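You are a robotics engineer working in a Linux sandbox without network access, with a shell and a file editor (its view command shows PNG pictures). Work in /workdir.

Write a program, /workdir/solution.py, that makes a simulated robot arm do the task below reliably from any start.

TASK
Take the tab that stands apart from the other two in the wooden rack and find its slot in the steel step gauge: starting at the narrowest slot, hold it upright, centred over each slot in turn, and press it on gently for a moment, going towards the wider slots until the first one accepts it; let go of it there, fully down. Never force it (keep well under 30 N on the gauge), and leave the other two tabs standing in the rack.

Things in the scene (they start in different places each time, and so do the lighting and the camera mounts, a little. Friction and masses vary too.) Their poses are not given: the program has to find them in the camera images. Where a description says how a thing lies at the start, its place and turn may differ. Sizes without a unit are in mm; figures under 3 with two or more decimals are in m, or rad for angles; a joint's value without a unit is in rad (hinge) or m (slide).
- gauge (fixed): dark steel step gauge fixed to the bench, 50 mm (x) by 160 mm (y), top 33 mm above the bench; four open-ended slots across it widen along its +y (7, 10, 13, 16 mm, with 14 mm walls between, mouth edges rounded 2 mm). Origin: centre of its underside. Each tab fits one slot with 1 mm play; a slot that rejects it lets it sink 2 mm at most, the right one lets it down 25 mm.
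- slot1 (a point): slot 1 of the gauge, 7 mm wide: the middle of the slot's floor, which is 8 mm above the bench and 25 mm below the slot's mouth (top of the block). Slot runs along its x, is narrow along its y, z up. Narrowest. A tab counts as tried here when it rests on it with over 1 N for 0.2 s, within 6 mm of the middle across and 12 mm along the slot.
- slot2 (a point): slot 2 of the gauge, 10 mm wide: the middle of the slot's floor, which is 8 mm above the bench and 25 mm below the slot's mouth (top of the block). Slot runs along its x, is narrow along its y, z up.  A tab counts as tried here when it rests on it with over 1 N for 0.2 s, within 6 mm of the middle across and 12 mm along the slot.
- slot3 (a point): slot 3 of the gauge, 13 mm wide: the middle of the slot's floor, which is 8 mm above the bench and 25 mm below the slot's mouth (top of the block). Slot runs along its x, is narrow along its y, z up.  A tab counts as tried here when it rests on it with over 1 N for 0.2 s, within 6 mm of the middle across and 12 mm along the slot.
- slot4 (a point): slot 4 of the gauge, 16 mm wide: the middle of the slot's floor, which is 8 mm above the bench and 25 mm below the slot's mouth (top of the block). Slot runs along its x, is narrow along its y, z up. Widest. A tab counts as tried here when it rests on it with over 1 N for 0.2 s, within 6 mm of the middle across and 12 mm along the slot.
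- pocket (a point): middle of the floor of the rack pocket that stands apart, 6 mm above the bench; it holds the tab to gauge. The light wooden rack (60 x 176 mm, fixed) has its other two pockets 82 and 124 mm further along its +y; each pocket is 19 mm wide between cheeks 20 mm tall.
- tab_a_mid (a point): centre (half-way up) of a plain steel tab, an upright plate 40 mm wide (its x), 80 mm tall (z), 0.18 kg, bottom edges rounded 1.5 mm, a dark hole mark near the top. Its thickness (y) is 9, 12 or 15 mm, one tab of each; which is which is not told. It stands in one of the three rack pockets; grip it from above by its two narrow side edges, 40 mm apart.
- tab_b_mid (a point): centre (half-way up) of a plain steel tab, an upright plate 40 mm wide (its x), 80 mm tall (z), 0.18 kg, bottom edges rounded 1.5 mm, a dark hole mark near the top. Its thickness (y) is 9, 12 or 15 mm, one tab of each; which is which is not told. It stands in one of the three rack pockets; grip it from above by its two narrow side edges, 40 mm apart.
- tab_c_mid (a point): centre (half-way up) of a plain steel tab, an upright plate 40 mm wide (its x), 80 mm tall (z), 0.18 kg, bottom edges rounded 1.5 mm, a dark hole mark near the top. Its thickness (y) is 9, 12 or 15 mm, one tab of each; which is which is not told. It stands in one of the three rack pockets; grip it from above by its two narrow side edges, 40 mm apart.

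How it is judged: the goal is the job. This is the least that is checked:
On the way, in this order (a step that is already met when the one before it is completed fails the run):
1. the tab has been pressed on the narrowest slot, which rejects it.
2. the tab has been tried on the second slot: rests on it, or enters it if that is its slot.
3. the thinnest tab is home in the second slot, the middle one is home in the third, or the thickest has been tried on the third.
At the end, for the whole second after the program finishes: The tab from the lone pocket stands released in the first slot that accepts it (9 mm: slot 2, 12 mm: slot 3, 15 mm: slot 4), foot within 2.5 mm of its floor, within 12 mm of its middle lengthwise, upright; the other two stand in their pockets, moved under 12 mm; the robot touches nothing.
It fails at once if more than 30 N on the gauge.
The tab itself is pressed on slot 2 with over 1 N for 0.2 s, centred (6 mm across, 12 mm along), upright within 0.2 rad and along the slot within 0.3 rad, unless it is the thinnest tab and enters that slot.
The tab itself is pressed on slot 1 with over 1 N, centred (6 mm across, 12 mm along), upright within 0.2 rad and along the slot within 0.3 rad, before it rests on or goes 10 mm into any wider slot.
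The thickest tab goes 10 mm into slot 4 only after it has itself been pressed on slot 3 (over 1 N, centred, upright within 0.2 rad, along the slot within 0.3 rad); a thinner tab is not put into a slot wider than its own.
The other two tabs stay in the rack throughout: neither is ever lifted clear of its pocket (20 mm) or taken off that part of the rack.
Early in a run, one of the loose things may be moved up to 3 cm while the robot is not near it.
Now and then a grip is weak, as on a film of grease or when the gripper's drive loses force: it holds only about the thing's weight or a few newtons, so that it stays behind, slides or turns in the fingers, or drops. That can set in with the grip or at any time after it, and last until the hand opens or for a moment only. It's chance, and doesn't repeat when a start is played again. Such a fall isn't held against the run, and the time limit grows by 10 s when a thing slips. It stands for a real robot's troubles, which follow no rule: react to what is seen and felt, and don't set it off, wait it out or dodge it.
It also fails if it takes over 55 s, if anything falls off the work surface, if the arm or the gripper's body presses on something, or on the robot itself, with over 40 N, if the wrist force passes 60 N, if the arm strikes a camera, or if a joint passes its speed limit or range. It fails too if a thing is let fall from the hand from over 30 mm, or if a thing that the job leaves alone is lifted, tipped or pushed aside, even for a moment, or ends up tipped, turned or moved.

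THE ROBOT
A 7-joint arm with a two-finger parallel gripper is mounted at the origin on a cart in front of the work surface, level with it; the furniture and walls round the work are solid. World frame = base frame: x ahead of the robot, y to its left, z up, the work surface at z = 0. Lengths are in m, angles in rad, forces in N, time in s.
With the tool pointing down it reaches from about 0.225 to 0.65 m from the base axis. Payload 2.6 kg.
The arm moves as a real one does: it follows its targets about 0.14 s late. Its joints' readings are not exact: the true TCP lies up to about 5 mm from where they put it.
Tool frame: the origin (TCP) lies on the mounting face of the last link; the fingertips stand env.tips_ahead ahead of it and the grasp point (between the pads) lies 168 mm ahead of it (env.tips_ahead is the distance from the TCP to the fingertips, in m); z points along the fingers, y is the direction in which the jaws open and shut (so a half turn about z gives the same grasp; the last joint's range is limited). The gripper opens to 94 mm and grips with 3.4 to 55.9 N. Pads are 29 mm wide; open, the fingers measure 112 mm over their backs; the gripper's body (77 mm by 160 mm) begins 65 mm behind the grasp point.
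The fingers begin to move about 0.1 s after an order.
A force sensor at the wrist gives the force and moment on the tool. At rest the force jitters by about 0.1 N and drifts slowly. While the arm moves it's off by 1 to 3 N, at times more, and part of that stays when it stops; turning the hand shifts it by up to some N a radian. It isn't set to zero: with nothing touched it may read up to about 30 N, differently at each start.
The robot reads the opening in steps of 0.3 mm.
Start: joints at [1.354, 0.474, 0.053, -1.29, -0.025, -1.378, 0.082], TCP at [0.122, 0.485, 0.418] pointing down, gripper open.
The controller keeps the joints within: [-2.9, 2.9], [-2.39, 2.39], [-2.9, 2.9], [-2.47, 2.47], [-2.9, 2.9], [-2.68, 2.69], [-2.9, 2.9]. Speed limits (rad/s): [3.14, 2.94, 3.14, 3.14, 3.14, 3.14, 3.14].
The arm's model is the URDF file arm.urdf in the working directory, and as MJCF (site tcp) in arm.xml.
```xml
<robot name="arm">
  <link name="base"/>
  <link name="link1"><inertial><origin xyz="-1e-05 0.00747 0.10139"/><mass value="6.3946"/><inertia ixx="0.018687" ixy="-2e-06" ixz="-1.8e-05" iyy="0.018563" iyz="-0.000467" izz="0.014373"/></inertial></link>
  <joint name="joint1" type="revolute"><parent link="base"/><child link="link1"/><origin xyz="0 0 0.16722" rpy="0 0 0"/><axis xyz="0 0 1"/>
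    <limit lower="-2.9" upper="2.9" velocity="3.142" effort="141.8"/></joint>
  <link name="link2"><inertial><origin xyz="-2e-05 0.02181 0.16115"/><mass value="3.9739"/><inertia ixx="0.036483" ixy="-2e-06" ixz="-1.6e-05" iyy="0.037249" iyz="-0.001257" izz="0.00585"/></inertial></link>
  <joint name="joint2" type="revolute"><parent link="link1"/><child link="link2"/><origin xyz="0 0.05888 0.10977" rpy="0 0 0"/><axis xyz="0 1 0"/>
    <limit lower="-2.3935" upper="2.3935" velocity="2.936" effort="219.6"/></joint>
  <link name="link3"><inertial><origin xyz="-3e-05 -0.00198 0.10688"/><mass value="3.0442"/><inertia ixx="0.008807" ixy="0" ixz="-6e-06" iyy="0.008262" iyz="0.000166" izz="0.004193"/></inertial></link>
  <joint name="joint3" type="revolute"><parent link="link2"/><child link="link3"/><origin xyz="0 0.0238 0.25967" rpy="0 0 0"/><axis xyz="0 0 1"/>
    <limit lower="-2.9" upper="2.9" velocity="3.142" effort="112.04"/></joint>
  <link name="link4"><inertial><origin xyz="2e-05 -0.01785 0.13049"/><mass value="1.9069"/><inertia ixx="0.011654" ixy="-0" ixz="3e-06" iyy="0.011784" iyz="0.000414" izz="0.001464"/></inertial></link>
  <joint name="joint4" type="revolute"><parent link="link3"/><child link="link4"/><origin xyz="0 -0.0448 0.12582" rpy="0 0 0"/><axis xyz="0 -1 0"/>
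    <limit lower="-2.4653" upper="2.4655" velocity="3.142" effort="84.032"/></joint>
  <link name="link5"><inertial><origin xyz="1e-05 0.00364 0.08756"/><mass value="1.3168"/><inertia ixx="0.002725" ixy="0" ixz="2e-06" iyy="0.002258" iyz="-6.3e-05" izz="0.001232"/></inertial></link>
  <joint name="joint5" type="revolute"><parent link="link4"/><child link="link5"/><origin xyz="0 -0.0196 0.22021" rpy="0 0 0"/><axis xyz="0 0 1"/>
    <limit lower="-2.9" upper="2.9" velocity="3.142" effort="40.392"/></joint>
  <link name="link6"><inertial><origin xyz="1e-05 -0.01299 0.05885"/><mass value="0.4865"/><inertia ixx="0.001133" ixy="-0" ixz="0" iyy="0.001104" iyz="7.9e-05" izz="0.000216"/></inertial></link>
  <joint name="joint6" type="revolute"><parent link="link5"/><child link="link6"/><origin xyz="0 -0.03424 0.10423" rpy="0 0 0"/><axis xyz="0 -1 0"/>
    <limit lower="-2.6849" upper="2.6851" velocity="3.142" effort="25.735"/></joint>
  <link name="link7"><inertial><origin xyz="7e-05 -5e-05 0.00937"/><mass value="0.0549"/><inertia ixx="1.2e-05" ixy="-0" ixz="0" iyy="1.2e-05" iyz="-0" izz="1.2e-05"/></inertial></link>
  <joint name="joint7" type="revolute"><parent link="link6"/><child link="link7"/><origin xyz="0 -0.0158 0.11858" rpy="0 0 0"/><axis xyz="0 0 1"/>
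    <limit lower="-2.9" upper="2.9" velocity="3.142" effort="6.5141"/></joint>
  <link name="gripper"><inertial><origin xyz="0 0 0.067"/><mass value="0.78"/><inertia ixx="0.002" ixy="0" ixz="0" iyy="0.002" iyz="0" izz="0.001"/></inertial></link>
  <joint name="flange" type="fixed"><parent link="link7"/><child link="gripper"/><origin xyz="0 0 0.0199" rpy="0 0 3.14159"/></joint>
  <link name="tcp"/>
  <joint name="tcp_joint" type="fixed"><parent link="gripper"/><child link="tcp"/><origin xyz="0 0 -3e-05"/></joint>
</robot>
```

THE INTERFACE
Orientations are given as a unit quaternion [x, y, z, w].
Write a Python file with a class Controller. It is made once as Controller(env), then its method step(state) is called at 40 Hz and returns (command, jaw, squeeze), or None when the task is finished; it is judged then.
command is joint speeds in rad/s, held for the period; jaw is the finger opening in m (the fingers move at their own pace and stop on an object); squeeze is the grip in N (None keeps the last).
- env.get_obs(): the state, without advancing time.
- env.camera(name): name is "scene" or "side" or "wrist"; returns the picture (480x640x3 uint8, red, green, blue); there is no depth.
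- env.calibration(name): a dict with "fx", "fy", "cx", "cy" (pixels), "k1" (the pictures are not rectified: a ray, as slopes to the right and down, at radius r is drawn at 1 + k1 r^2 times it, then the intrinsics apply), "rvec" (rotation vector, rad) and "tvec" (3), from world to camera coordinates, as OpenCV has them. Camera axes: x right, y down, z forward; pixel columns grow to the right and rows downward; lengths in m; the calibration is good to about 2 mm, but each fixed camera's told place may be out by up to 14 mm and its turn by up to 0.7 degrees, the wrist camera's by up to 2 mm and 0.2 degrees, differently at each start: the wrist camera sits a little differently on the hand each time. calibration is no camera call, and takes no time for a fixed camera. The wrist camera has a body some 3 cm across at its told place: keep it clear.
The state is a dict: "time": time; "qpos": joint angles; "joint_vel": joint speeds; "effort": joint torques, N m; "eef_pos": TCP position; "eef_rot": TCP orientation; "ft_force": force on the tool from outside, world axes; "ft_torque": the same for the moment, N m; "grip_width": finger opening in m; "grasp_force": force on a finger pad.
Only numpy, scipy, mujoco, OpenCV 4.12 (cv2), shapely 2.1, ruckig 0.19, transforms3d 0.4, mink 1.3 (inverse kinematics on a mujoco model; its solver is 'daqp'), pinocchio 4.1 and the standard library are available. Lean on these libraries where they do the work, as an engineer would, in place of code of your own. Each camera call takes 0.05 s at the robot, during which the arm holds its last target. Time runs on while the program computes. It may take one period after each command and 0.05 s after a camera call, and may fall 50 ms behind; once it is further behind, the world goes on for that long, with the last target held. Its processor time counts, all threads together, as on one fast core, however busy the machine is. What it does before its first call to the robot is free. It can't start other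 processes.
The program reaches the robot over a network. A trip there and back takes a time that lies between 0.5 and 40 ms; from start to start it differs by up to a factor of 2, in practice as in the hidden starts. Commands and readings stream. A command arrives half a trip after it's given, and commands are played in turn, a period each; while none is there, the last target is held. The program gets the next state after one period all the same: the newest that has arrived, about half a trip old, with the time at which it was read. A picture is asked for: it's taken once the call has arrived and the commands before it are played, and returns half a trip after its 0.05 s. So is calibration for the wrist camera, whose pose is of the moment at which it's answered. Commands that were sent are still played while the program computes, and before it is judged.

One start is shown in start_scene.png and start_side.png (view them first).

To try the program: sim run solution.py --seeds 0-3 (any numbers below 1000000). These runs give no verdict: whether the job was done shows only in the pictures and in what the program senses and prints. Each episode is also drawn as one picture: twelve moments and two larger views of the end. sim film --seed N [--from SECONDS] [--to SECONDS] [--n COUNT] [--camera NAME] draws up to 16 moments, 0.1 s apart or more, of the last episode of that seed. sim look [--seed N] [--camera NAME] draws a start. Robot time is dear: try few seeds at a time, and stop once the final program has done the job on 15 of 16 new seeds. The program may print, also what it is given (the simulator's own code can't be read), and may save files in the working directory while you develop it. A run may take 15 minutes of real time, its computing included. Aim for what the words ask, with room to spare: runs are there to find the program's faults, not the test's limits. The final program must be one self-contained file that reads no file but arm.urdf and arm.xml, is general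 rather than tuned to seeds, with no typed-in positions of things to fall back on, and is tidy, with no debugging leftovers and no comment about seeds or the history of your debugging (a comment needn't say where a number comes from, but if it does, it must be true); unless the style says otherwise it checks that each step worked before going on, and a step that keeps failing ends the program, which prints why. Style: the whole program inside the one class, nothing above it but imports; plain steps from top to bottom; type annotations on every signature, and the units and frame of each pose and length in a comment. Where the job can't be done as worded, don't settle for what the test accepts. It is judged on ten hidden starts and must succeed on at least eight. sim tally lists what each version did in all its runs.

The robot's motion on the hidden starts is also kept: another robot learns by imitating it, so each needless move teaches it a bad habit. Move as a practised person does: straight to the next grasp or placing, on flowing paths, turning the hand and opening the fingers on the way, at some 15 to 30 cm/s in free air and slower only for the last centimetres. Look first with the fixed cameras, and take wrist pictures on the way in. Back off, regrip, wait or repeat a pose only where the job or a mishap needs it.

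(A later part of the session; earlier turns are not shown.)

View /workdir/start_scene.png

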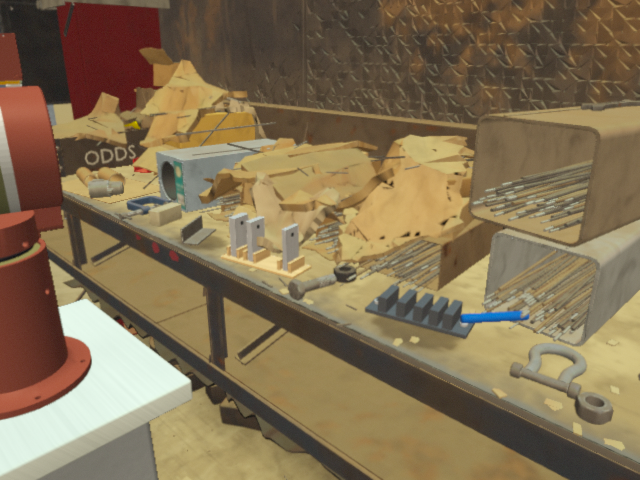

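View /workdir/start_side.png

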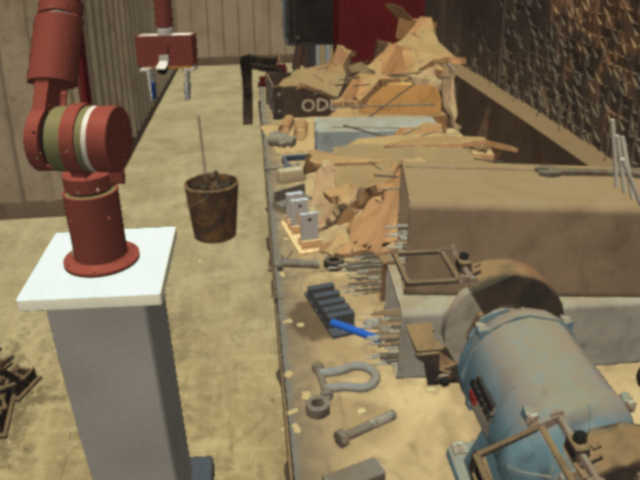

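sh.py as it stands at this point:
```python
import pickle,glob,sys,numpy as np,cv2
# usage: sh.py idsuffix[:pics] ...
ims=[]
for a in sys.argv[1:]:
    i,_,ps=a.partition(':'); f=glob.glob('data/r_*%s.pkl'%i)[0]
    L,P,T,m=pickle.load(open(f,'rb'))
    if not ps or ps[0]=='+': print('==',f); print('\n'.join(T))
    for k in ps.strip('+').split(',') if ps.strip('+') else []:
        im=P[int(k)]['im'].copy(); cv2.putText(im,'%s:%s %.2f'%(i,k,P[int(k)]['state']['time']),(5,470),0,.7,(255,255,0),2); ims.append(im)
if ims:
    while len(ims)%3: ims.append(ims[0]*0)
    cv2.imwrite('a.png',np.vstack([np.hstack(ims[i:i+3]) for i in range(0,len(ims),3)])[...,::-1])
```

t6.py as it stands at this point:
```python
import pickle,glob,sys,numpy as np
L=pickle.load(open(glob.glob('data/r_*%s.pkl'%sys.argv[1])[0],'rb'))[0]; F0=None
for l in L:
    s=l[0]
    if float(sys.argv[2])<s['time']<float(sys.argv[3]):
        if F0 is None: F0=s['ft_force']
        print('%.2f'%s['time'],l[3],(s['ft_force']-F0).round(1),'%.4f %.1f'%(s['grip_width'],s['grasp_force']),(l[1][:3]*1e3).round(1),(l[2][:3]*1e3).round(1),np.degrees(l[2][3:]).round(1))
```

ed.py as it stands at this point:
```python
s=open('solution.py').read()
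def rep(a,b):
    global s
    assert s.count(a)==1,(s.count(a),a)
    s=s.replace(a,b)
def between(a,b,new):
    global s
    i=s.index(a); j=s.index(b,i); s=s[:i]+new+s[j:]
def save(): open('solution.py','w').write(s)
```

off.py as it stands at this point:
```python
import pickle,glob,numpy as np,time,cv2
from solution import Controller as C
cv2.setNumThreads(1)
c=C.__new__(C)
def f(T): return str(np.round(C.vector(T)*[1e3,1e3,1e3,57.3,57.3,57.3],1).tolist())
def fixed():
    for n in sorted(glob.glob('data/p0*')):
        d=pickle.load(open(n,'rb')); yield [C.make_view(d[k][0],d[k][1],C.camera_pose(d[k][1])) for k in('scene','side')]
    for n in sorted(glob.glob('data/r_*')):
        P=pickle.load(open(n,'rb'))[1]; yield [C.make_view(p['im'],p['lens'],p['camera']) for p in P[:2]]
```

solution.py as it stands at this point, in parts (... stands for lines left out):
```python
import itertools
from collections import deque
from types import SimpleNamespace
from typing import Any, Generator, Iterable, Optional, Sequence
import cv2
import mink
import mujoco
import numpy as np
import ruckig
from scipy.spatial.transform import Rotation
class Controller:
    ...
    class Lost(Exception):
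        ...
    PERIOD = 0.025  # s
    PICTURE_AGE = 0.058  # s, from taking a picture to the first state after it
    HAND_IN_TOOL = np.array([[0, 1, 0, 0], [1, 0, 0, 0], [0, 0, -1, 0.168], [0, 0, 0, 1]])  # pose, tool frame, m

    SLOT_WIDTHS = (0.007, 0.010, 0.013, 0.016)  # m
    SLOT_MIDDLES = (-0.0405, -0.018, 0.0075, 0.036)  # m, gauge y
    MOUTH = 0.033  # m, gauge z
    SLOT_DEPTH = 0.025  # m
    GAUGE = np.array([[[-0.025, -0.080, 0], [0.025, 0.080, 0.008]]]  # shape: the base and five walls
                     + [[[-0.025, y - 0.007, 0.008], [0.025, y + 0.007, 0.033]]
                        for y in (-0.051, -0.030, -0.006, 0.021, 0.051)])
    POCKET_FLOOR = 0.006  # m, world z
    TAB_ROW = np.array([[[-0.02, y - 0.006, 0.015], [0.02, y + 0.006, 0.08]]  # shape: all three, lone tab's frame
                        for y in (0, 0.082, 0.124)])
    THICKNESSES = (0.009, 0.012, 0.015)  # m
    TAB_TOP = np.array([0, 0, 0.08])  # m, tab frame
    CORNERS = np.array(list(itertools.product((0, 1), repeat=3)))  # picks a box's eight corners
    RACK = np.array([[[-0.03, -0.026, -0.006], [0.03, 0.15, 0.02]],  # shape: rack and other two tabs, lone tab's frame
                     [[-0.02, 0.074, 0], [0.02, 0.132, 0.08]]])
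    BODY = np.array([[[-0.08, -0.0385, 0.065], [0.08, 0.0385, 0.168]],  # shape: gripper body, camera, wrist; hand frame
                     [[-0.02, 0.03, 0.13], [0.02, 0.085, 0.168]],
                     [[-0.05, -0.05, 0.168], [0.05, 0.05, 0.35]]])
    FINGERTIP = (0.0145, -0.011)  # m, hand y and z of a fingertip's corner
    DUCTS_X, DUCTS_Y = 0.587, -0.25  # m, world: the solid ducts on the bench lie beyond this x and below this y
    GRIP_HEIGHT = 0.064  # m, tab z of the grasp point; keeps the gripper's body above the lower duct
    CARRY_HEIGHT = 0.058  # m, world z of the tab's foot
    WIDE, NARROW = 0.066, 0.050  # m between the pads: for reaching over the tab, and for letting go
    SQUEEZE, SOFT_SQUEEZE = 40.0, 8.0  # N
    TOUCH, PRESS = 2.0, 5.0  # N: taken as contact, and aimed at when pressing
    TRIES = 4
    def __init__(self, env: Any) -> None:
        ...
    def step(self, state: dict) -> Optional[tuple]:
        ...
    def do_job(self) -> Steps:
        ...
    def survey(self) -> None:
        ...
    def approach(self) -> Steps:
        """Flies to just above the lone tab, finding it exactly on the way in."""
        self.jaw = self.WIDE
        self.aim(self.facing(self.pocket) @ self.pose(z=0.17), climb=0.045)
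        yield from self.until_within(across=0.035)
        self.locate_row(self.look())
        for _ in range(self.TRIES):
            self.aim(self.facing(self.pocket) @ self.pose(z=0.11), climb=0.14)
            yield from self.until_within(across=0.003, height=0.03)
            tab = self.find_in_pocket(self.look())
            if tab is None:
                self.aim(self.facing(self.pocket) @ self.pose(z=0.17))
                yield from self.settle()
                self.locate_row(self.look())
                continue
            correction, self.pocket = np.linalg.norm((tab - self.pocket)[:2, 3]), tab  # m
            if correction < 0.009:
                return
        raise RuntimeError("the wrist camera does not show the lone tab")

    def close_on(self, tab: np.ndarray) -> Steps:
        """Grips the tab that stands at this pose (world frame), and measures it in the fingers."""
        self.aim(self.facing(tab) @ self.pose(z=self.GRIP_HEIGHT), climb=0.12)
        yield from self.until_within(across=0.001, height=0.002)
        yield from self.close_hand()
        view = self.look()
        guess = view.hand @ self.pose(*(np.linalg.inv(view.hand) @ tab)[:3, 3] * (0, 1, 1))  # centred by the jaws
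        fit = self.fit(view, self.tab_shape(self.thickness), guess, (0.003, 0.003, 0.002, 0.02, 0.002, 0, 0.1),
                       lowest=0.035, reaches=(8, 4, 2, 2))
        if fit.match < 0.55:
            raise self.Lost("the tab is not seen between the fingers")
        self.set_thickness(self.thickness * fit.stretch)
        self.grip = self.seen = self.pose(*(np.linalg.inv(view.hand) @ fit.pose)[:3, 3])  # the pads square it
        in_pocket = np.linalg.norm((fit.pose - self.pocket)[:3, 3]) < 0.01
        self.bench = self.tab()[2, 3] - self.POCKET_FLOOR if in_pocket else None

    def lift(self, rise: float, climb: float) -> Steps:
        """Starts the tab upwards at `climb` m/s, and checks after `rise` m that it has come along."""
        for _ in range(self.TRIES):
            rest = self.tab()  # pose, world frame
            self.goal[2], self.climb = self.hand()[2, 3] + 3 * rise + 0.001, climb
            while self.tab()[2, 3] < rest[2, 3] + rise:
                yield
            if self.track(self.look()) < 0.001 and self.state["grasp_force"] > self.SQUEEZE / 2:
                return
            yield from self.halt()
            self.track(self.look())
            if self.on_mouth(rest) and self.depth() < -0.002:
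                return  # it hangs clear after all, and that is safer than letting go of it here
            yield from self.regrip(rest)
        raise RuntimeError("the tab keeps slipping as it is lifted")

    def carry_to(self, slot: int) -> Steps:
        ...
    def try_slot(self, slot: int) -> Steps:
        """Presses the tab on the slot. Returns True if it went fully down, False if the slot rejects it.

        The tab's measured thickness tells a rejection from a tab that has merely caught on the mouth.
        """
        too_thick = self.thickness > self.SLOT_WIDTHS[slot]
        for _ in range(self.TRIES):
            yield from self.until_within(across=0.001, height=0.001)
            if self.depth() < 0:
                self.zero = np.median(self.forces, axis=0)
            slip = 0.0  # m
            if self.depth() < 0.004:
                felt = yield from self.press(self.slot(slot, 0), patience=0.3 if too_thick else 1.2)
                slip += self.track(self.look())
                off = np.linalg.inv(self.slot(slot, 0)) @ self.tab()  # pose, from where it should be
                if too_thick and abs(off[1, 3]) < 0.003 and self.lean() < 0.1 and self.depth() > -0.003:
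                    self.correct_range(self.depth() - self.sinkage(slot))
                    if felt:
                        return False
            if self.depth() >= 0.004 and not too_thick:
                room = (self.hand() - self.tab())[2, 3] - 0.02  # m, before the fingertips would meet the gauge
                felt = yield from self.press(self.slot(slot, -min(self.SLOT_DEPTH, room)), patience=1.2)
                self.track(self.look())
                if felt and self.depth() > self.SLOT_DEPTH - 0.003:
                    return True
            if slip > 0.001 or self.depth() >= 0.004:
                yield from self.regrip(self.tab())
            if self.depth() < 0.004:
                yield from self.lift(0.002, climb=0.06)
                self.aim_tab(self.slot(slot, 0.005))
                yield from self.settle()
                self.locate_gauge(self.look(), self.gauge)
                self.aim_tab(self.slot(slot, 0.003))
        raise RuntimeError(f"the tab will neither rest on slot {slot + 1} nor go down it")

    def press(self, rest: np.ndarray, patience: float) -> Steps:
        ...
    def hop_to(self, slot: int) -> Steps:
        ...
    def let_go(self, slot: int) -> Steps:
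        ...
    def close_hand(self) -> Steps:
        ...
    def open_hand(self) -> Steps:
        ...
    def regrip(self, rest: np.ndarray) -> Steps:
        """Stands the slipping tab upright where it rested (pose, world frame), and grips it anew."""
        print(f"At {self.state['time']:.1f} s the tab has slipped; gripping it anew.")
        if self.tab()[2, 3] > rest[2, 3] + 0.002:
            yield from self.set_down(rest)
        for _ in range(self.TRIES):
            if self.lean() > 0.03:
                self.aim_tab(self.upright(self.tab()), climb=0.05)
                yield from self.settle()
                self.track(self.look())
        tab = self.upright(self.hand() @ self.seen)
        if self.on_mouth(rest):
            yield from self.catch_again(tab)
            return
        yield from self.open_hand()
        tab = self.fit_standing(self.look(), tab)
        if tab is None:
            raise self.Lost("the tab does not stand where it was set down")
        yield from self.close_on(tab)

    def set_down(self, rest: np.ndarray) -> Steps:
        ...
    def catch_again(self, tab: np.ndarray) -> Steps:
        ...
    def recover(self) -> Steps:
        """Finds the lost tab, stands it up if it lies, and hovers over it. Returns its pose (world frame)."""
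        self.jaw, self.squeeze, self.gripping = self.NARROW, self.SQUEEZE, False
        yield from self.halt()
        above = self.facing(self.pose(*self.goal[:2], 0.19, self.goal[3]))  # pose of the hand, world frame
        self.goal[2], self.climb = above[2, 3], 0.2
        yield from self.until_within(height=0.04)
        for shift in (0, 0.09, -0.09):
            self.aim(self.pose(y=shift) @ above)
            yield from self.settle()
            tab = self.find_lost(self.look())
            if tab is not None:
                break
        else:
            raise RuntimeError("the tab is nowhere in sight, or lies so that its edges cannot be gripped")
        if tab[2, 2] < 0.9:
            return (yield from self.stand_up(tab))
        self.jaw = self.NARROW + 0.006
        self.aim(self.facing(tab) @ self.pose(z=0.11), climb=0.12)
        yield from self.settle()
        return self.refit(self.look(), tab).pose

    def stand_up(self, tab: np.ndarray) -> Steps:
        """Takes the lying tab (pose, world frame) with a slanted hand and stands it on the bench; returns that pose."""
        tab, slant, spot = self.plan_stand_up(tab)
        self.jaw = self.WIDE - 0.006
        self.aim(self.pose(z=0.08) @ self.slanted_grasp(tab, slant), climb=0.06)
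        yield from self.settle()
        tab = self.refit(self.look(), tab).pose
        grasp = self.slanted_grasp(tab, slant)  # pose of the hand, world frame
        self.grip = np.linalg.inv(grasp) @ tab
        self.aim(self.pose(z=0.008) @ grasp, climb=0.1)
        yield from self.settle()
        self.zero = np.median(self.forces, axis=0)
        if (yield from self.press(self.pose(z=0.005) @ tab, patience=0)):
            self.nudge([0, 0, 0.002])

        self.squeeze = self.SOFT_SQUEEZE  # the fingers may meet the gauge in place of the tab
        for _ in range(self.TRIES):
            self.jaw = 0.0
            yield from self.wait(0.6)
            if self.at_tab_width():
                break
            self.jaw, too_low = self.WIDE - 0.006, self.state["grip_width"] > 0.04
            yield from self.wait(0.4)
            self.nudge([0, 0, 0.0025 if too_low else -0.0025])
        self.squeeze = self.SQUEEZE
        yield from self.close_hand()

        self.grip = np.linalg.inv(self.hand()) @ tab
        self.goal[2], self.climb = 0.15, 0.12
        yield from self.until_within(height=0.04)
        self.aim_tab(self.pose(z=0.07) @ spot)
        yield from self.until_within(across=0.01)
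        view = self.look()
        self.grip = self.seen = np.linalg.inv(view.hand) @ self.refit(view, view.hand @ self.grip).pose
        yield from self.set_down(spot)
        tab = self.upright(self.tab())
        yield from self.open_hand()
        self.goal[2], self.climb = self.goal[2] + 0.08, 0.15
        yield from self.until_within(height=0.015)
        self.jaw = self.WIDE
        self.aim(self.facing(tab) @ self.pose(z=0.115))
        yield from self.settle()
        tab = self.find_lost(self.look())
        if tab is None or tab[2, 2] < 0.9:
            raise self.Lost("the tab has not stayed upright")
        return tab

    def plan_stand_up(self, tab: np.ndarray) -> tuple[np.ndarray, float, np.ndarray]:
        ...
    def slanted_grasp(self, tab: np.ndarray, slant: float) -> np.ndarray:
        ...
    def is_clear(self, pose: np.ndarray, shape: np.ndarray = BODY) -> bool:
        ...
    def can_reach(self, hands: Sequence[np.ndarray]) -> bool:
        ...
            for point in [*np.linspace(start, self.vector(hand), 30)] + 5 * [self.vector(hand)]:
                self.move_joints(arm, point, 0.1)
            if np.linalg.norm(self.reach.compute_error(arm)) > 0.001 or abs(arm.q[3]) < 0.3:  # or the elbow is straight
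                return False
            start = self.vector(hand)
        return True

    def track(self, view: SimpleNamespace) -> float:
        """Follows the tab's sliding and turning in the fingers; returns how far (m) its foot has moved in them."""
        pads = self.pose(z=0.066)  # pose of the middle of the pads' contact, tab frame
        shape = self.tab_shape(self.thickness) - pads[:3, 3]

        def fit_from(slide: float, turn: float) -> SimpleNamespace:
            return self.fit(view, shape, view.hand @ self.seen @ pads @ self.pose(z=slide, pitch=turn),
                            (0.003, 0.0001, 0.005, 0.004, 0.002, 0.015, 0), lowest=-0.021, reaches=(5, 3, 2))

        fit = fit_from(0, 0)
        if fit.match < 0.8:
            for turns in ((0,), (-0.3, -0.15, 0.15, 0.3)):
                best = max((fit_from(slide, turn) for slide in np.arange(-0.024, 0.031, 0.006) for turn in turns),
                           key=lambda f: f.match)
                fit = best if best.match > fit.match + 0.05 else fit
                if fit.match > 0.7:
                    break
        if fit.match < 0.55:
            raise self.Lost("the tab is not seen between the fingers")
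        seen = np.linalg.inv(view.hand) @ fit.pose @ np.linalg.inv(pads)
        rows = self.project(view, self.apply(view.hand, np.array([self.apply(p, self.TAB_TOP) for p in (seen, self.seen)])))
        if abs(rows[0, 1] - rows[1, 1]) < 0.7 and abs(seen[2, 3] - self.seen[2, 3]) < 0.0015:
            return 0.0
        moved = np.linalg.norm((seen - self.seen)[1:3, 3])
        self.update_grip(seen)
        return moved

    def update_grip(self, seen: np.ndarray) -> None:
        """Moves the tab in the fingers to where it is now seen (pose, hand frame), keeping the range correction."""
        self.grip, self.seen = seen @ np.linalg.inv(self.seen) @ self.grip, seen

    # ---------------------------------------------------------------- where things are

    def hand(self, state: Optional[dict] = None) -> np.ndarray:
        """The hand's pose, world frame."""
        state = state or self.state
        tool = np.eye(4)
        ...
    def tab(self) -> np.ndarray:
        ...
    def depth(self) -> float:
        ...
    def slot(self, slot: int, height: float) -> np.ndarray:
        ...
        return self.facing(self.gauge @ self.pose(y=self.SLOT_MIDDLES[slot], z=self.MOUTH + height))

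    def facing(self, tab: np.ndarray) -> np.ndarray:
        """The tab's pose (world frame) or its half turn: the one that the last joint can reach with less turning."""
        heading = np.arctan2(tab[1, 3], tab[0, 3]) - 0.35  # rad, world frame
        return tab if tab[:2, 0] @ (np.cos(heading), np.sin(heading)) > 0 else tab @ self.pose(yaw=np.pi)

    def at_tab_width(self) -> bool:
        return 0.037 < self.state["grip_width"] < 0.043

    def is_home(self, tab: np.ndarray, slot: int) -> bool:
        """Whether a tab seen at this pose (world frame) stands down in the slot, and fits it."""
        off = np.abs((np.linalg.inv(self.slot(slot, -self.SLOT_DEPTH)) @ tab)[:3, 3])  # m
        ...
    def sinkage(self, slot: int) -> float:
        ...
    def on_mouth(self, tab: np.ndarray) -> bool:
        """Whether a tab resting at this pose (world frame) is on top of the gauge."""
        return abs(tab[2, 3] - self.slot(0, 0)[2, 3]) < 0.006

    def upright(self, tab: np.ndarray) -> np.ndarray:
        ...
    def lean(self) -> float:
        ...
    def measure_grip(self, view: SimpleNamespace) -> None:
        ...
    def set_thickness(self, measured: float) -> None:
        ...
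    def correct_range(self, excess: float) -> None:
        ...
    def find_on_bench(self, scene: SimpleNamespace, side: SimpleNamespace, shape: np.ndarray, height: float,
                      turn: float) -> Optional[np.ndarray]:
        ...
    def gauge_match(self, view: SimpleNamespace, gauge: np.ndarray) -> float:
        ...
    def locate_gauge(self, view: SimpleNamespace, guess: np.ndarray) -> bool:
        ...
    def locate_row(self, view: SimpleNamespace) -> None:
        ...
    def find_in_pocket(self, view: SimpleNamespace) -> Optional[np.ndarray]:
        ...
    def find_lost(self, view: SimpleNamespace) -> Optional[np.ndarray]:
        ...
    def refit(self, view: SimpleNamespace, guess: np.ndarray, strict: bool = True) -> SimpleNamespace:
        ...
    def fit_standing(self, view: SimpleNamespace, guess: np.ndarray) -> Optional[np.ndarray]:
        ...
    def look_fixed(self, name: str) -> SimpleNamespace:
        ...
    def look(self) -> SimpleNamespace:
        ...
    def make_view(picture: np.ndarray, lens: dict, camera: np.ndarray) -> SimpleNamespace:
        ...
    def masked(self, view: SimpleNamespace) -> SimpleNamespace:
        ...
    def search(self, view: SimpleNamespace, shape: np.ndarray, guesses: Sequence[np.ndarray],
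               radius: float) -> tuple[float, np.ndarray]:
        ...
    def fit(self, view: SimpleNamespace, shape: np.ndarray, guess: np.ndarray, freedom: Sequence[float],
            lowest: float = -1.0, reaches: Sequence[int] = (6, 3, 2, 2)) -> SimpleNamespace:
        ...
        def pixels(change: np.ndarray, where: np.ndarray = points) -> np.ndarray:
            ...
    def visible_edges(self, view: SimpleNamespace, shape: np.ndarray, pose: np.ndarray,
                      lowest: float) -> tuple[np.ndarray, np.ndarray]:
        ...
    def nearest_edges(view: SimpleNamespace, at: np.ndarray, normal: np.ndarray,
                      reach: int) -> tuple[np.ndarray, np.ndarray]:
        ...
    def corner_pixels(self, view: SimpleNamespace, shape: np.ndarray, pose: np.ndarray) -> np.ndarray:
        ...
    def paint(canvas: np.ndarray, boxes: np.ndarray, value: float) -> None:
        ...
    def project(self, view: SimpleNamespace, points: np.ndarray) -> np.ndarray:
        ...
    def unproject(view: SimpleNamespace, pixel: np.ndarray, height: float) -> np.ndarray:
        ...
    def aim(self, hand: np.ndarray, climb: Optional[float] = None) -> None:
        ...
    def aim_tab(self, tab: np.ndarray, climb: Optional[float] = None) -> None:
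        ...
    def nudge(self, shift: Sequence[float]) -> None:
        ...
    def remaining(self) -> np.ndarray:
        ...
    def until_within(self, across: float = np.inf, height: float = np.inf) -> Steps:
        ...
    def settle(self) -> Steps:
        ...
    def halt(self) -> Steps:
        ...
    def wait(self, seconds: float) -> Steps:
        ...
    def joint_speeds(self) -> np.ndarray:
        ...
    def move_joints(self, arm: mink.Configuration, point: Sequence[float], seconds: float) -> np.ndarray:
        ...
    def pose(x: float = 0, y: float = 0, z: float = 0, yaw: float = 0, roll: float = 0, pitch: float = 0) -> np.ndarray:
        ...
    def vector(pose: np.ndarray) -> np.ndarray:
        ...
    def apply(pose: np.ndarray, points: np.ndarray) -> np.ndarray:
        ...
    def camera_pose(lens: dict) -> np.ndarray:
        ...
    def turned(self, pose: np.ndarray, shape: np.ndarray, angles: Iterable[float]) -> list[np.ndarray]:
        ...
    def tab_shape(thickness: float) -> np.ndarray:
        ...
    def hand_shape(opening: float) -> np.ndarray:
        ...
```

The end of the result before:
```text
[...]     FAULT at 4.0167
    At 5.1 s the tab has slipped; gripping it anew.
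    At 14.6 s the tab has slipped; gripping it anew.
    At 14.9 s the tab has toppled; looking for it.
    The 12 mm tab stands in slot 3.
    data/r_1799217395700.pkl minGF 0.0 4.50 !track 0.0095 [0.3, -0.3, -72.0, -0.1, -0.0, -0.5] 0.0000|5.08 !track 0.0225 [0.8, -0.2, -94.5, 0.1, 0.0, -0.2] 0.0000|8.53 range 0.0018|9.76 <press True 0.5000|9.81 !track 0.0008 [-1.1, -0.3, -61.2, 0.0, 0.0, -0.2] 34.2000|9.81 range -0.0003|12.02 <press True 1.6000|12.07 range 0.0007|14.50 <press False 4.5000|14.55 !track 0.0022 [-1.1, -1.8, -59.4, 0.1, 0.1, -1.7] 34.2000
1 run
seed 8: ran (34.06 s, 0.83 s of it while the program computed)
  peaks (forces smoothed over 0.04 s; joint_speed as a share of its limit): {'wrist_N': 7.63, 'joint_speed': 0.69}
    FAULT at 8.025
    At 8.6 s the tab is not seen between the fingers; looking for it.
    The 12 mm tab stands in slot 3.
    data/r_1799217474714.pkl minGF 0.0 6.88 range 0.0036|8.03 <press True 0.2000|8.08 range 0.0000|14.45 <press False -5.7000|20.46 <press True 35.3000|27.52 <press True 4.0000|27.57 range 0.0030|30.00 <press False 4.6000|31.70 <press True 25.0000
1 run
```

```bash
cd /workdir; python3 sh.py 95700 | grep -v "fit G\|PIC\| fit t" | sed -n '6,200p'; python3 t6.py 95700 13.6 15.2 | cut -c1-90; ls -t pics | head -4; sim film --seed 9 --from 4.8 --to 22 --n 16 --camera scene;
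```

View /workdir/pics/part_2_9.png

```text
4.02 <close_hand None
4.08 <close_on None
4.08 >lift 0.0080
4.50 !track 0.0095 [0.3, -0.3, -72.0, -0.1, -0.0, -0.5] 0.0000
4.50 >halt
5.03 <halt None
5.08 !track 0.0225 [0.8, -0.2, -94.5, 0.1, 0.0, -0.2] 0.0000
5.08 >regrip [438.6, 4.8, 6.8, -2.4, 0.0, -0.0]
5.08 >open_hand
5.41 <open_hand None
5.46 >close_on [437.6, 4.4, 5.7, -2.1, 0.0, -0.0]
5.88 >close_hand
6.06 <close_hand None
6.12 <close_on None
6.12 <regrip None
6.57 track 0.0000 [-0.6, -0.6, -63.8, 0.0, 0.0, 0.0] 34.2000
6.57 <lift None
6.57 >carry_to 0
7.03 track 0.0000 [-0.6, -0.6, -63.8, 0.0, 0.0, 0.0] 34.2000
8.00 track 0.0000 [-1.0, -0.6, -63.7, -0.0, 0.0, 0.1] 34.2000
8.53 track 0.0000 [-1.0, -0.6, -63.7, -0.0, 0.0, 0.1] 34.2000
8.53 range 0.0018
8.53 <carry_to None
8.53 >try_slot 0
8.81 >press [490.8, -266.0, 35.0, -7.6, -0.0, -0.0]
9.76 <press True 0.5000
9.81 !track 0.0008 [-1.1, -0.3, -61.2, 0.0, 0.0, -0.2] 34.2000
9.81 range -0.0003
9.81 <try_slot False
9.81 >hop_to 1
9.81 >lift 0.0020
10.32 track 0.0000 [-1.1, -0.4, -61.5, 0.0, 0.0, -0.2] 34.2000
10.32 <lift None
10.72 <hop_to None
10.72 >try_slot 1
10.84 >press [493.8, -243.7, 35.0, -7.6, -0.0, -0.0]
12.02 <press True 1.6000
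12.07 track 0.0000 [-1.1, -0.4, -61.5, 0.0, 0.0, -0.2] 34.2000
12.07 range 0.0007
12.07 <try_slot False
12.07 >hop_to 2
12.07 >lift 0.0020
12.57 track 0.0000 [-1.1, -0.1, -60.8, 0.0, 0.0, -0.2] 34.2000
12.57 <lift None
13.00 <hop_to None
13.00 >try_slot 2
13.12 >press [497.2, -218.4, 35.0, -7.6, -0.0, -0.0]
14.50 <press False 4.5000
14.55 !track 0.0022 [-1.1, -1.8, -59.4, 0.1, 0.1, -1.7] 34.2000
14.55 >regrip [497.5, -219.7, 31.5, -7.6, -0.1, -1.5]
14.55 >catch_again [497.4, -220.4, 29.4, -7.6, 0.0, 0.0]
14.85 >close_hand
14.88 <close_hand None
14.93 >recover
14.93 >halt
15.18 <halt None
17.57 <recover [497.0, -219.0, 9.0, 172.4, 0.0, 0.0]
13.62 press [0. 0. 0.] 0.0398 34.2 [ 498.2 -218.6   95.1] [ 499.  -218.5   97.6] [-7.7 -0.
13.65 press [-0.5 -0.5 -0. ] 0.0398 34.2 [ 498.2 -218.6   95. ] [ 498.9 -218.5   97.2] [-7
13.68 press [-0.1 -0.5 -0.1] 0.0398 34.2 [ 498.2 -218.6   94.8] [ 498.9 -218.5   96.9] [-7
13.70 press [-0.2 -0.4 -0. ] 0.0398 34.2 [ 498.2 -218.6   94.7] [ 498.8 -218.4   96.6] [-7
13.72 press [-0.4 -0.3 -0.3] 0.0398 34.2 [ 498.2 -218.6   94.5] [ 498.8 -218.4   96.3] [-7
13.75 press [-0.1 -0.3 -0.1] 0.0398 34.2 [ 498.2 -218.6   94.4] [ 498.8 -218.4   96.1] [-7
13.78 press [-0.1 -0.1  0.1] 0.0398 34.2 [ 498.2 -218.6   94.2] [ 498.8 -218.4   95.9] [-7
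13.80 press [-0.  -0.1  0.4] 0.0398 34.2 [ 498.2 -218.6   94.1] [ 498.8 -218.4   95.7] [-7
13.82 press [-0.2 -0.1  0.2] 0.0398 34.2 [ 498.2 -218.6   93.9] [ 498.8 -218.4   95.5] [-7
13.85 press [-0.1  0.   0.1] 0.0398 34.2 [ 498.2 -218.6   93.8] [ 498.8 -218.4   95.3] [-7
13.88 press [-0.3  0.1  0. ] 0.0398 34.2 [ 498.2 -218.6   93.6] [ 498.8 -218.4   95.2] [-7
13.90 press [-0.4 -0.1 -0.1] 0.0398 34.2 [ 498.2 -218.6   93.5] [ 498.8 -218.4   95. ] [-7
13.93 press [-0.2 -0.2 -0.2] 0.0398 34.2 [ 498.2 -218.6   93.3] [ 498.8 -218.4   94.9] [-7
13.95 press [-0.4 -0.1 -0.1] 0.0398 34.2 [ 498.2 -218.6   93.2] [ 498.8 -218.4   94.7] [-7
13.97 press [-0.   0.  -0.1] 0.0398 34.2 [ 498.2 -218.6   93. ] [ 498.8 -218.4   94.5] [-7
14.00 press [-0.2 -0.  -0.2] 0.0398 34.2 [ 498.2 -218.6   92.9] [ 498.7 -218.3   94.4] [-7
14.03 press [-0.2  0.1 -0.1] 0.0398 34.2 [ 498.2 -218.6   92.7] [ 498.7 -218.3   94.2] [-7
14.05 press [-0.1 -0.2 -0.1] 0.0398 34.2 [ 498.2 -218.6   92.6] [ 498.7 -218.3   94. ] [-7
14.07 press [-0.1 -0.1 -0. ] 0.0398 34.2 [ 498.2 -218.6   92.4] [ 498.7 -218.3   93.9] [-7
14.10 press [ 0.  0. -0.] 0.0398 34.2 [ 498.2 -218.6   92.3] [ 498.7 -218.3   93.7] [-7.7 
14.12 press [-0.2  0.1 -0. ] 0.0398 34.2 [ 498.2 -218.6   92.1] [ 498.7 -218.3   93.5] [-7
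14.15 press [-0.2 -0.1  0.2] 0.0398 34.2 [ 498.2 -218.6   92. ] [ 498.7 -218.3   93.4] [-7
14.18 press [-0.2 -0.2  0.1] 0.0398 34.2 [ 498.2 -218.6   91.8] [ 498.7 -218.3   93.2] [-7
14.20 press [-0.5 -0.3  0.2] 0.0398 34.2 [ 498.2 -218.6   91.7] [ 498.7 -218.3   93.1] [-7
14.22 press [-0.7 -0.1  0.2] 0.0398 34.2 [ 498.2 -218.6   91.5] [ 498.7 -218.3   92.9] [-7
14.25 press [-0.5 -0.5  0.1] 0.0398 34.2 [ 498.2 -218.6   91.4] [ 498.7 -218.3   92.7] [-7
14.28 press [-0.6 -0.3  0.2] 0.0398 34.2 [ 498.2 -218.6   91.2] [ 498.7 -218.3   92.6] [-7
14.30 press [-0.6 -0.4  0. ] 0.0398 34.2 [ 498.2 -218.6   91.1] [ 498.7 -218.3   92.4] [-7
14.32 press [-0.6 -0.3  0.1] 0.0398 34.2 [ 498.2 -218.6   90.9] [ 498.7 -218.3   92.3] [-7
14.35 press [-0.2 -0.5  0.1] 0.0398 34.2 [ 498.2 -218.6   90.8] [ 498.7 -218.3   92.1] [-7
14.38 press [-0.1 -0.4 -0.1] 0.0398 34.2 [ 498.2 -218.6   90.6] [ 498.7 -218.3   92. ] [-7
14.40 press [-0.1 -0.2  0.1] 0.0398 34.2 [ 498.2 -218.6   90.5] [ 498.7 -218.2   91.8] [-7
14.43 press [-0.3 -0.2 -0.1] 0.0398 34.2 [ 498.2 -218.6   90.3] [ 498.7 -218.2   91.7] [-7
14.45 press [-0.3 -0.3 -0.4] 0.0398 34.2 [ 498.2 -218.6   90.2] [ 498.7 -218.2   91.5] [-7
14.47 press [-0.4 -0.4 -0. ] 0.0398 34.2 [ 498.2 -218.6   90. ] [ 498.7 -218.2   91.4] [-7
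14.50 catch_again [-0.4 -0.5 -0.1] 0.0398 34.2 [ 498.2 -218.6   89.9] [ 498.7 -218.2   91.
14.57 catch_again [-0.3 -0.2 -0.1] 0.0398 34.2 [ 498.2 -218.6   89.9] [ 498.7 -218.2   90.
14.60 catch_again [-0.4 -0.1 -0.2] 0.0398 34.2 [ 498.2 -218.6   89.9] [ 498.7 -218.2   90.
14.62 catch_again [-0.4 -0.2 -0.4] 0.0398 34.2 [ 498.2 -218.6   89.9] [ 498.7 -218.2   90.
14.65 catch_again [-0.5 -0.2 -0.3] 0.0398 34.2 [ 498.2 -218.6   89.9] [ 498.7 -218.2   90.
14.68 catch_again [-0.5 -0.2  1.5] 0.0417 0.0 [ 498.2 -218.6   89.9] [ 498.7 -218.2   90.4
14.70 catch_again [-0.5 -0.1  1.4] 0.0451 0.0 [ 498.2 -218.6   89.9] [ 498.7 -218.3   90.4
14.72 catch_again [-0.4 -0.4  1.5] 0.0451 0.0 [ 498.2 -218.6   89.9] [ 498.7 -218.4   90.4
14.75 catch_again [ 0.2 -0.5  1.4] 0.0422 0.1 [ 498.2 -218.6   89.9] [ 498.7 -218.5   90.4
14.78 catch_again [ 0.9 -0.6  0.9] 0.0396 40.1 [ 498.2 -218.6   89.9] [ 498.7 -218.5   90.
14.80 catch_again [-0.5 -0.1  1.1] 0.0396 40.0 [ 498.2 -218.6   89.9] [ 498.7 -218.5   90.
14.82 catch_again [-0.3 -0.3  0.8] 0.0396 40.0 [ 498.2 -218.6   89.9] [ 498.7 -218.5   90.
14.85 close_hand [-0.2 -0.3  0.8] 0.0396 40.0 [ 498.2 -218.6   89.9] [ 498.7 -218.5   90.4
14.88 halt [-0.3 -0.3  0.9] 0.0396 40.0 [ 498.2 -218.6   89.9] [ 498.7 -218.5   90.4] [-7.
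14.95 halt [-0.2 -0.3  0.7] 0.0396 40.0 [ 498.2 -218.6   89.9] [ 498.7 -218.5   90.4] [-7.
14.97 halt [-0.4 -0.6  1.3] 0.0396 39.0 [ 498.2 -218.6   89.9] [ 498.7 -218.5   90.4] [-7.
15.00 halt [-0.5 -0.3  1.3] 0.0396 38.4 [ 498.2 -218.6   89.9] [ 498.7 -218.5   90.4] [-7.
15.03 halt [-0.5 -0.3  1.2] 0.0396 38.2 [ 498.2 -218.6   89.9] [ 498.7 -218.5   90.4] [-7.
15.05 halt [-0.  -0.4  1.7] 0.0414 0.0 [ 498.2 -218.6   89.9] [ 498.7 -218.5   90.4] [-7.7
15.07 halt [-0.2 -0.3  1.4] 0.0448 0.0 [ 498.2 -218.6   89.9] [ 498.7 -218.5   90.4] [-7.7
15.10 halt [-0.3 -0.3  1.6] 0.0469 0.0 [ 498.2 -218.6   89.9] [ 498.7 -218.5   90.4] [-7.7
15.12 halt [-0.2 -0.3  1.5] 0.0482 0.0 [ 498.2 -218.6   89.9] [ 498.7 -218.5   90.4] [-7.7
15.15 halt [-0.2 -0.2  1.4] 0.0490 0.0 [ 498.2 -218.6   89.9] [ 498.7 -218.5   90.4] [-7.7
15.18 recover [-0.2 -0.2  1.4] 0.0493 0.0 [ 498.2 -218.6   89.9] [ 498.7 -218.5   90.4] [-
film_58_8.png
film_57_7.png
film_56_9.png
film_56_4.png
picture: /workdir/pics/part_2_9.png
```

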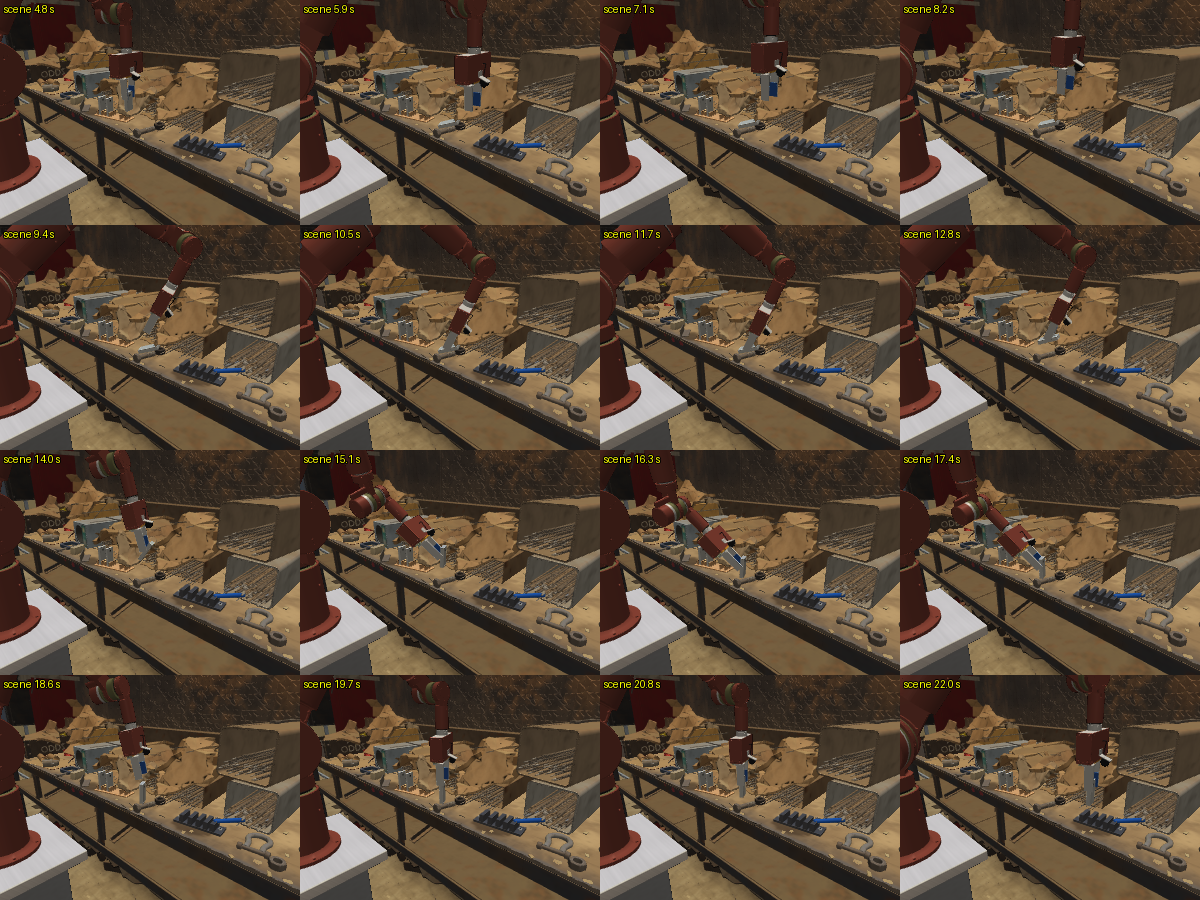

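```bash
cd /workdir; python3 - <<'E'
import pickle,glob,numpy as np
L=pickle.load(open(glob.glob('data/r_*95700.pkl')[0],'rb'))[0]
F=np.array([l[0]['ft_force'] for l in L]); F-=np.median(F,0); n=np.linalg.norm(F,axis=1)
for i in np.where(n>11)[0][:30]: print(round(L[i][0]['time'],2),L[i][3],F[i].round(1),L[i][0]['grip_width'],(L[i][1][:3]*1e3).round(1),(L[i][2][:3]*1e3).round(1))
E
python3 t6.py 95700 5.7 6.2 | cut -c1-100
```

```text
6.06 lift [-5.5  1.6 23.1] 0.039824000000000005 [437.6   4.4  69.8] [437.1   4.8  69.9]
6.14 lift [-3.4  2.4 25. ] 0.039824000000000005 [437.6   4.4  69.9] [437.2   4.6  69.9]
6.17 lift [-3.3  2.4 25. ] 0.039824000000000005 [437.6   4.4  70.2] [437.2   4.6  69.9]
6.19 lift [-4.1  2.4 25.8] 0.039824000000000005 [437.6   4.4  70.9] [437.2   4.6  69.9]
6.22 lift [-4.2  2.5 25.8] 0.039824000000000005 [437.6   4.4  72. ] [437.2   4.6  69.9]
6.24 lift [-4.2  2.5 25.8] 0.039824000000000005 [437.6   4.4  73.6] [437.2   4.6  69.9]
5.71 close_on [0. 0. 0.] 0.0500 0.0 [438.2   4.5  83.4] [440.4   4.4 100.5] [-2.4 -0.3  0. ]
5.73 close_on [0.3 0.9 1.3] 0.0500 0.0 [438.2   4.5  80.6] [441.8   4.6 100.1] [-2.4 -0.5  0.1]
5.76 close_on [-0.   0.6  1.1] 0.0500 0.0 [438.1   4.5  77.9] [443.1   4.8  99.1] [-2.4 -0.7  0.1]
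5.78 close_on [-0.1  0.2  1.6] 0.0500 0.0 [438.    4.4  75.4] [443.9   4.9  97.5] [-2.4 -0.9  0.2]
5.81 close_on [ 0.9 -0.2  1. ] 0.0500 0.0 [438.    4.4  73.4] [444.    5.   95.2] [-2.4 -0.9  0.2]
5.83 close_on [-0.8 -0.6  1.3] 0.0500 0.0 [437.9   4.4  71.9] [443.6   5.1  92.3] [-2.4 -0.9  0.2]
5.86 close_on [-0.7  0.8  1.6] 0.0500 0.0 [437.8   4.4  70.8] [443.    5.2  89.1] [-2.4 -0.8  0.2]
5.88 close_hand [0.6 0.4 1. ] 0.0500 0.0 [437.8   4.4  70.2] [442.    5.2  85.6] [-2.4 -0.6  0.2]
5.91 close_hand [-0.1  0.4 -0.8] 0.0500 0.0 [437.7   4.4  69.9] [441.    5.2  82.2] [-2.3 -0.4  0.2]
5.93 close_hand [-0.9 -0.7 -2.2] 0.0500 0.0 [437.6   4.4  69.8] [439.8   5.2  78.9] [-2.3 -0.3  0.2]
5.96 close_hand [-1.  -0.3 -1.2] 0.0500 0.0 [437.6   4.4  69.7] [438.8   5.2  76.1] [-2.3 -0.1  0.2]
5.98 close_hand [-0.5 -0.4 -0.3] 0.0500 0.0 [437.6   4.4  69.7] [438.    5.3  73.7] [-2.3  0.   0.2]
6.01 close_hand [ 0.2  0.7 -0. ] 0.0479 0.0 [437.6   4.4  69.7] [437.4   5.2  71.9] [-2.3  0.1  0.2]
6.03 close_hand [-0.6  0.3  1.6] 0.0440 1.8 [437.6   4.4  69.7] [437.1   5.   70.6] [-2.3  0.2  0.2]
6.06 lift [-5.3  2.  22.5] 0.0398 40.8 [437.6   4.4  69.8] [437.1   4.8  69.9] [-2.2  0.2  0.1]
6.14 lift [-3.1  2.8 24.4] 0.0398 40.0 [437.6   4.4  69.9] [437.2   4.6  69.9] [-2.2  0.2  0.1]
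6.17 lift [-3.1  2.8 24.4] 0.0398 40.0 [437.6   4.4  70.2] [437.2   4.6  69.9] [-2.2  0.2  0.1]
6.19 lift [-3.9  2.8 25.1] 0.0398 40.0 [437.6   4.4  70.9] [437.2   4.6  69.9] [-2.2  0.2  0.1]
```

```bash
cd /workdir; python3 - <<'E'
from ed import *
rep('''        yield from self.until_within(across=0.001, height=0.002)
        yield from self.close_hand()
''','''        yield from self.until_within(across=0.001, height=0.002)
        if self.jaw < self.WIDE:  # the fingers would otherwise get there before the arm
            yield from self.settle()
        yield from self.close_hand()
''')
rep('''            yield from self.halt()
            self.track(self.look())
''','''            yield from self.settle()
            self.track(self.look())
''')
rep('''            raise self.Lost("the tab does not stand where it was set down")
''','''            raise self.Lost("the tab does not stand where it was set down")
        self.jaw = self.opening_at(tab)
''')
rep("        self.jaw = self.NARROW + 0.006\n","        self.jaw = self.opening_at(tab)\n")
rep("        self.jaw = self.WIDE - 0.006\n","        self.jaw = self.opening_at(tab)\n")
rep("self.jaw, too_low = self.WIDE - 0.006,","self.jaw, too_low = self.opening_at(tab),")
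rep("        self.jaw = self.WIDE\n        self.aim(self.facing(tab) @ self.pose(z=0.115))","        self.jaw = self.opening_at(tab)\n        self.aim(self.facing(tab) @ self.pose(z=0.115))")
rep('''    def at_tab_width(''','''    def opening_at(self, tab: np.ndarray) -> float:
        """How wide (m) the fingers have room to open round a tab at this pose (world frame)."""
        cramped = tab[0, 3] > self.DUCTS_X - 0.095 and tab[1, 3] < self.DUCTS_Y
        return self.NARROW + 0.004 if cramped else self.WIDE

    def at_tab_width(''')
rep("return abs(tab[2, 3] - self.slot(0, 0)[2, 3]) < 0.006","return -self.ENTERED < tab[2, 3] - self.slot(0, 0)[2, 3] < 0.006")
rep("    SLOT_DEPTH = 0.025  # m\n","    SLOT_DEPTH = 0.025  # m\n    ENTERED = 0.003  # m below the mouth: deeper than a rejected tab can sink\n")
import ed
ed.s=ed.s.replace("self.depth() < 0.004","self.depth() < self.ENTERED").replace("self.depth() >= 0.004","self.depth() >= self.ENTERED")
between("    def track(","    def update_grip(",'''    def track(self, view: SimpleNamespace) -> float:
        """Follows the tab's sliding and turning in the fingers; returns how far (m) its foot has moved in them."""
        pads = self.pose(z=0.066)  # pose of the middle of the pads' contact, tab frame
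        shape = self.tab_shape(self.thickness) - pads[:3, 3]

        def fit_from(slide: float, turn: Optional[float] = None) -> SimpleNamespace:
            """Fits the top part of a tab that has only slid (m), or the whole of one that has turned (rad) too."""
            guess = view.hand @ self.seen @ pads @ self.pose(z=slide, pitch=turn or 0)
            freedom = (0.003, 0, 0.005, 0.004, 0.002, 0 if turn is None else 0.05, 0)
            fit = self.fit(view, shape, guess, freedom, lowest=-0.021 if turn is None else -1, reaches=(5, 3, 2))
            fit.pose = np.linalg.inv(view.hand) @ fit.pose @ np.linalg.inv(pads)
            return fit

        fit = fit_from(0)
        if fit.match > 0.75 and abs((fit.pose - self.seen)[2, 3]) < 0.0007:
            return 0.0
        if fit.match < 0.75:
            fit = max([fit] + [fit_from(slide) for slide in np.arange(-0.024, 0.031, 0.006)], key=lambda f: f.match)
        slide = (np.linalg.inv(self.seen) @ fit.pose)[2, 3]  # m
        if fit.match < 0.9 or self.depth() < self.ENTERED:  # down a slot, the wall would pass for the tab's foot
            turned = max((fit_from(s, turn) for s in {0, slide} for turn in np.linspace(-0.32, 0.32, 9)),
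                         key=lambda f: f.match)
            turn = self.vector(np.linalg.inv(self.seen) @ turned.pose)[5]  # rad
            if abs(turn) > 0.035 and turned.match > min(fit.match, 0.9):
                fit = turned
        if fit.match < 0.55:
            raise self.Lost("the tab is not seen between the fingers")
        moved = np.linalg.norm((fit.pose - self.seen)[1:3, 3])
        self.update_grip(fit.pose)
        return moved

''')
save()
E
cat > t9.py <<'E'
from off import *
# replay the tracker over logged pictures
for n in sorted(glob.glob('old/r_17992165*')+glob.glob('old/r_17992166*')+glob.glob('old/r_17992171*')+glob.glob('old/r_*10994*')+glob.glob('old/r_*50869*')+glob.glob('old/r_*44250*')):
    L,P,T,m=pickle.load(open(n,'rb')); out=[]
    for i,p in enumerate(P[4:-1] if P[-1]['tag']=='let_go' else P[4:]):
        v=C.make_view(p['im'],p['lens'],p['camera']); v.hand=p['camera']@np.linalg.inv(m); v.screens=[(c.hand_shape(.04),v.hand)]
        c.state=p['state']; c.gauge=p['gauge']; c.bench=None
        if i==0: c.grip=c.seen=c.pose(*P[5]['grip'][:3,3]); c.thickness=P[5]['thick']; continue
        if i==2: g=c.grip; c.measure_grip(v); out.append('[%.1f]'%((c.grip-g)[2,3]*1e3)); continue
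        r=c.track(v); out.append('%.1f/%.1f'%(r*1e3,np.degrees(c.vector(c.grip)[5])) if r else '.')
    print(n[-9:-4],' '.join(out))
E
python3 t9.py
```

```text
44250 2.3/-0.0
50869 . [0.0] . . . . 1.1/0.3
10994 . [3.0] . . . . 1.1/0.1 . . . . .
43484 . [0.5] . . . . . .
43785 . [-0.7] . . . . . . . .
45622 . [0.1] . . . . . . . .
49260 . [1.6] . . . . . . . . .
75230 . [0.3] . . . . . . . .
81191 . [0.0] . . . . . .
81263 . [-1.6] . . . . . . . . . . . . .
81979 . [1.4] . . . . . . . . . .
06802 . [0.3] . . . . . .
07882 . [-1.0] . . . . . . . . . . . .
92412 . [-0.4] . . . . . .
94921 . [-0.1] . . . . . . . .
97763 . [-1.4] . . . . . . . . . .
```

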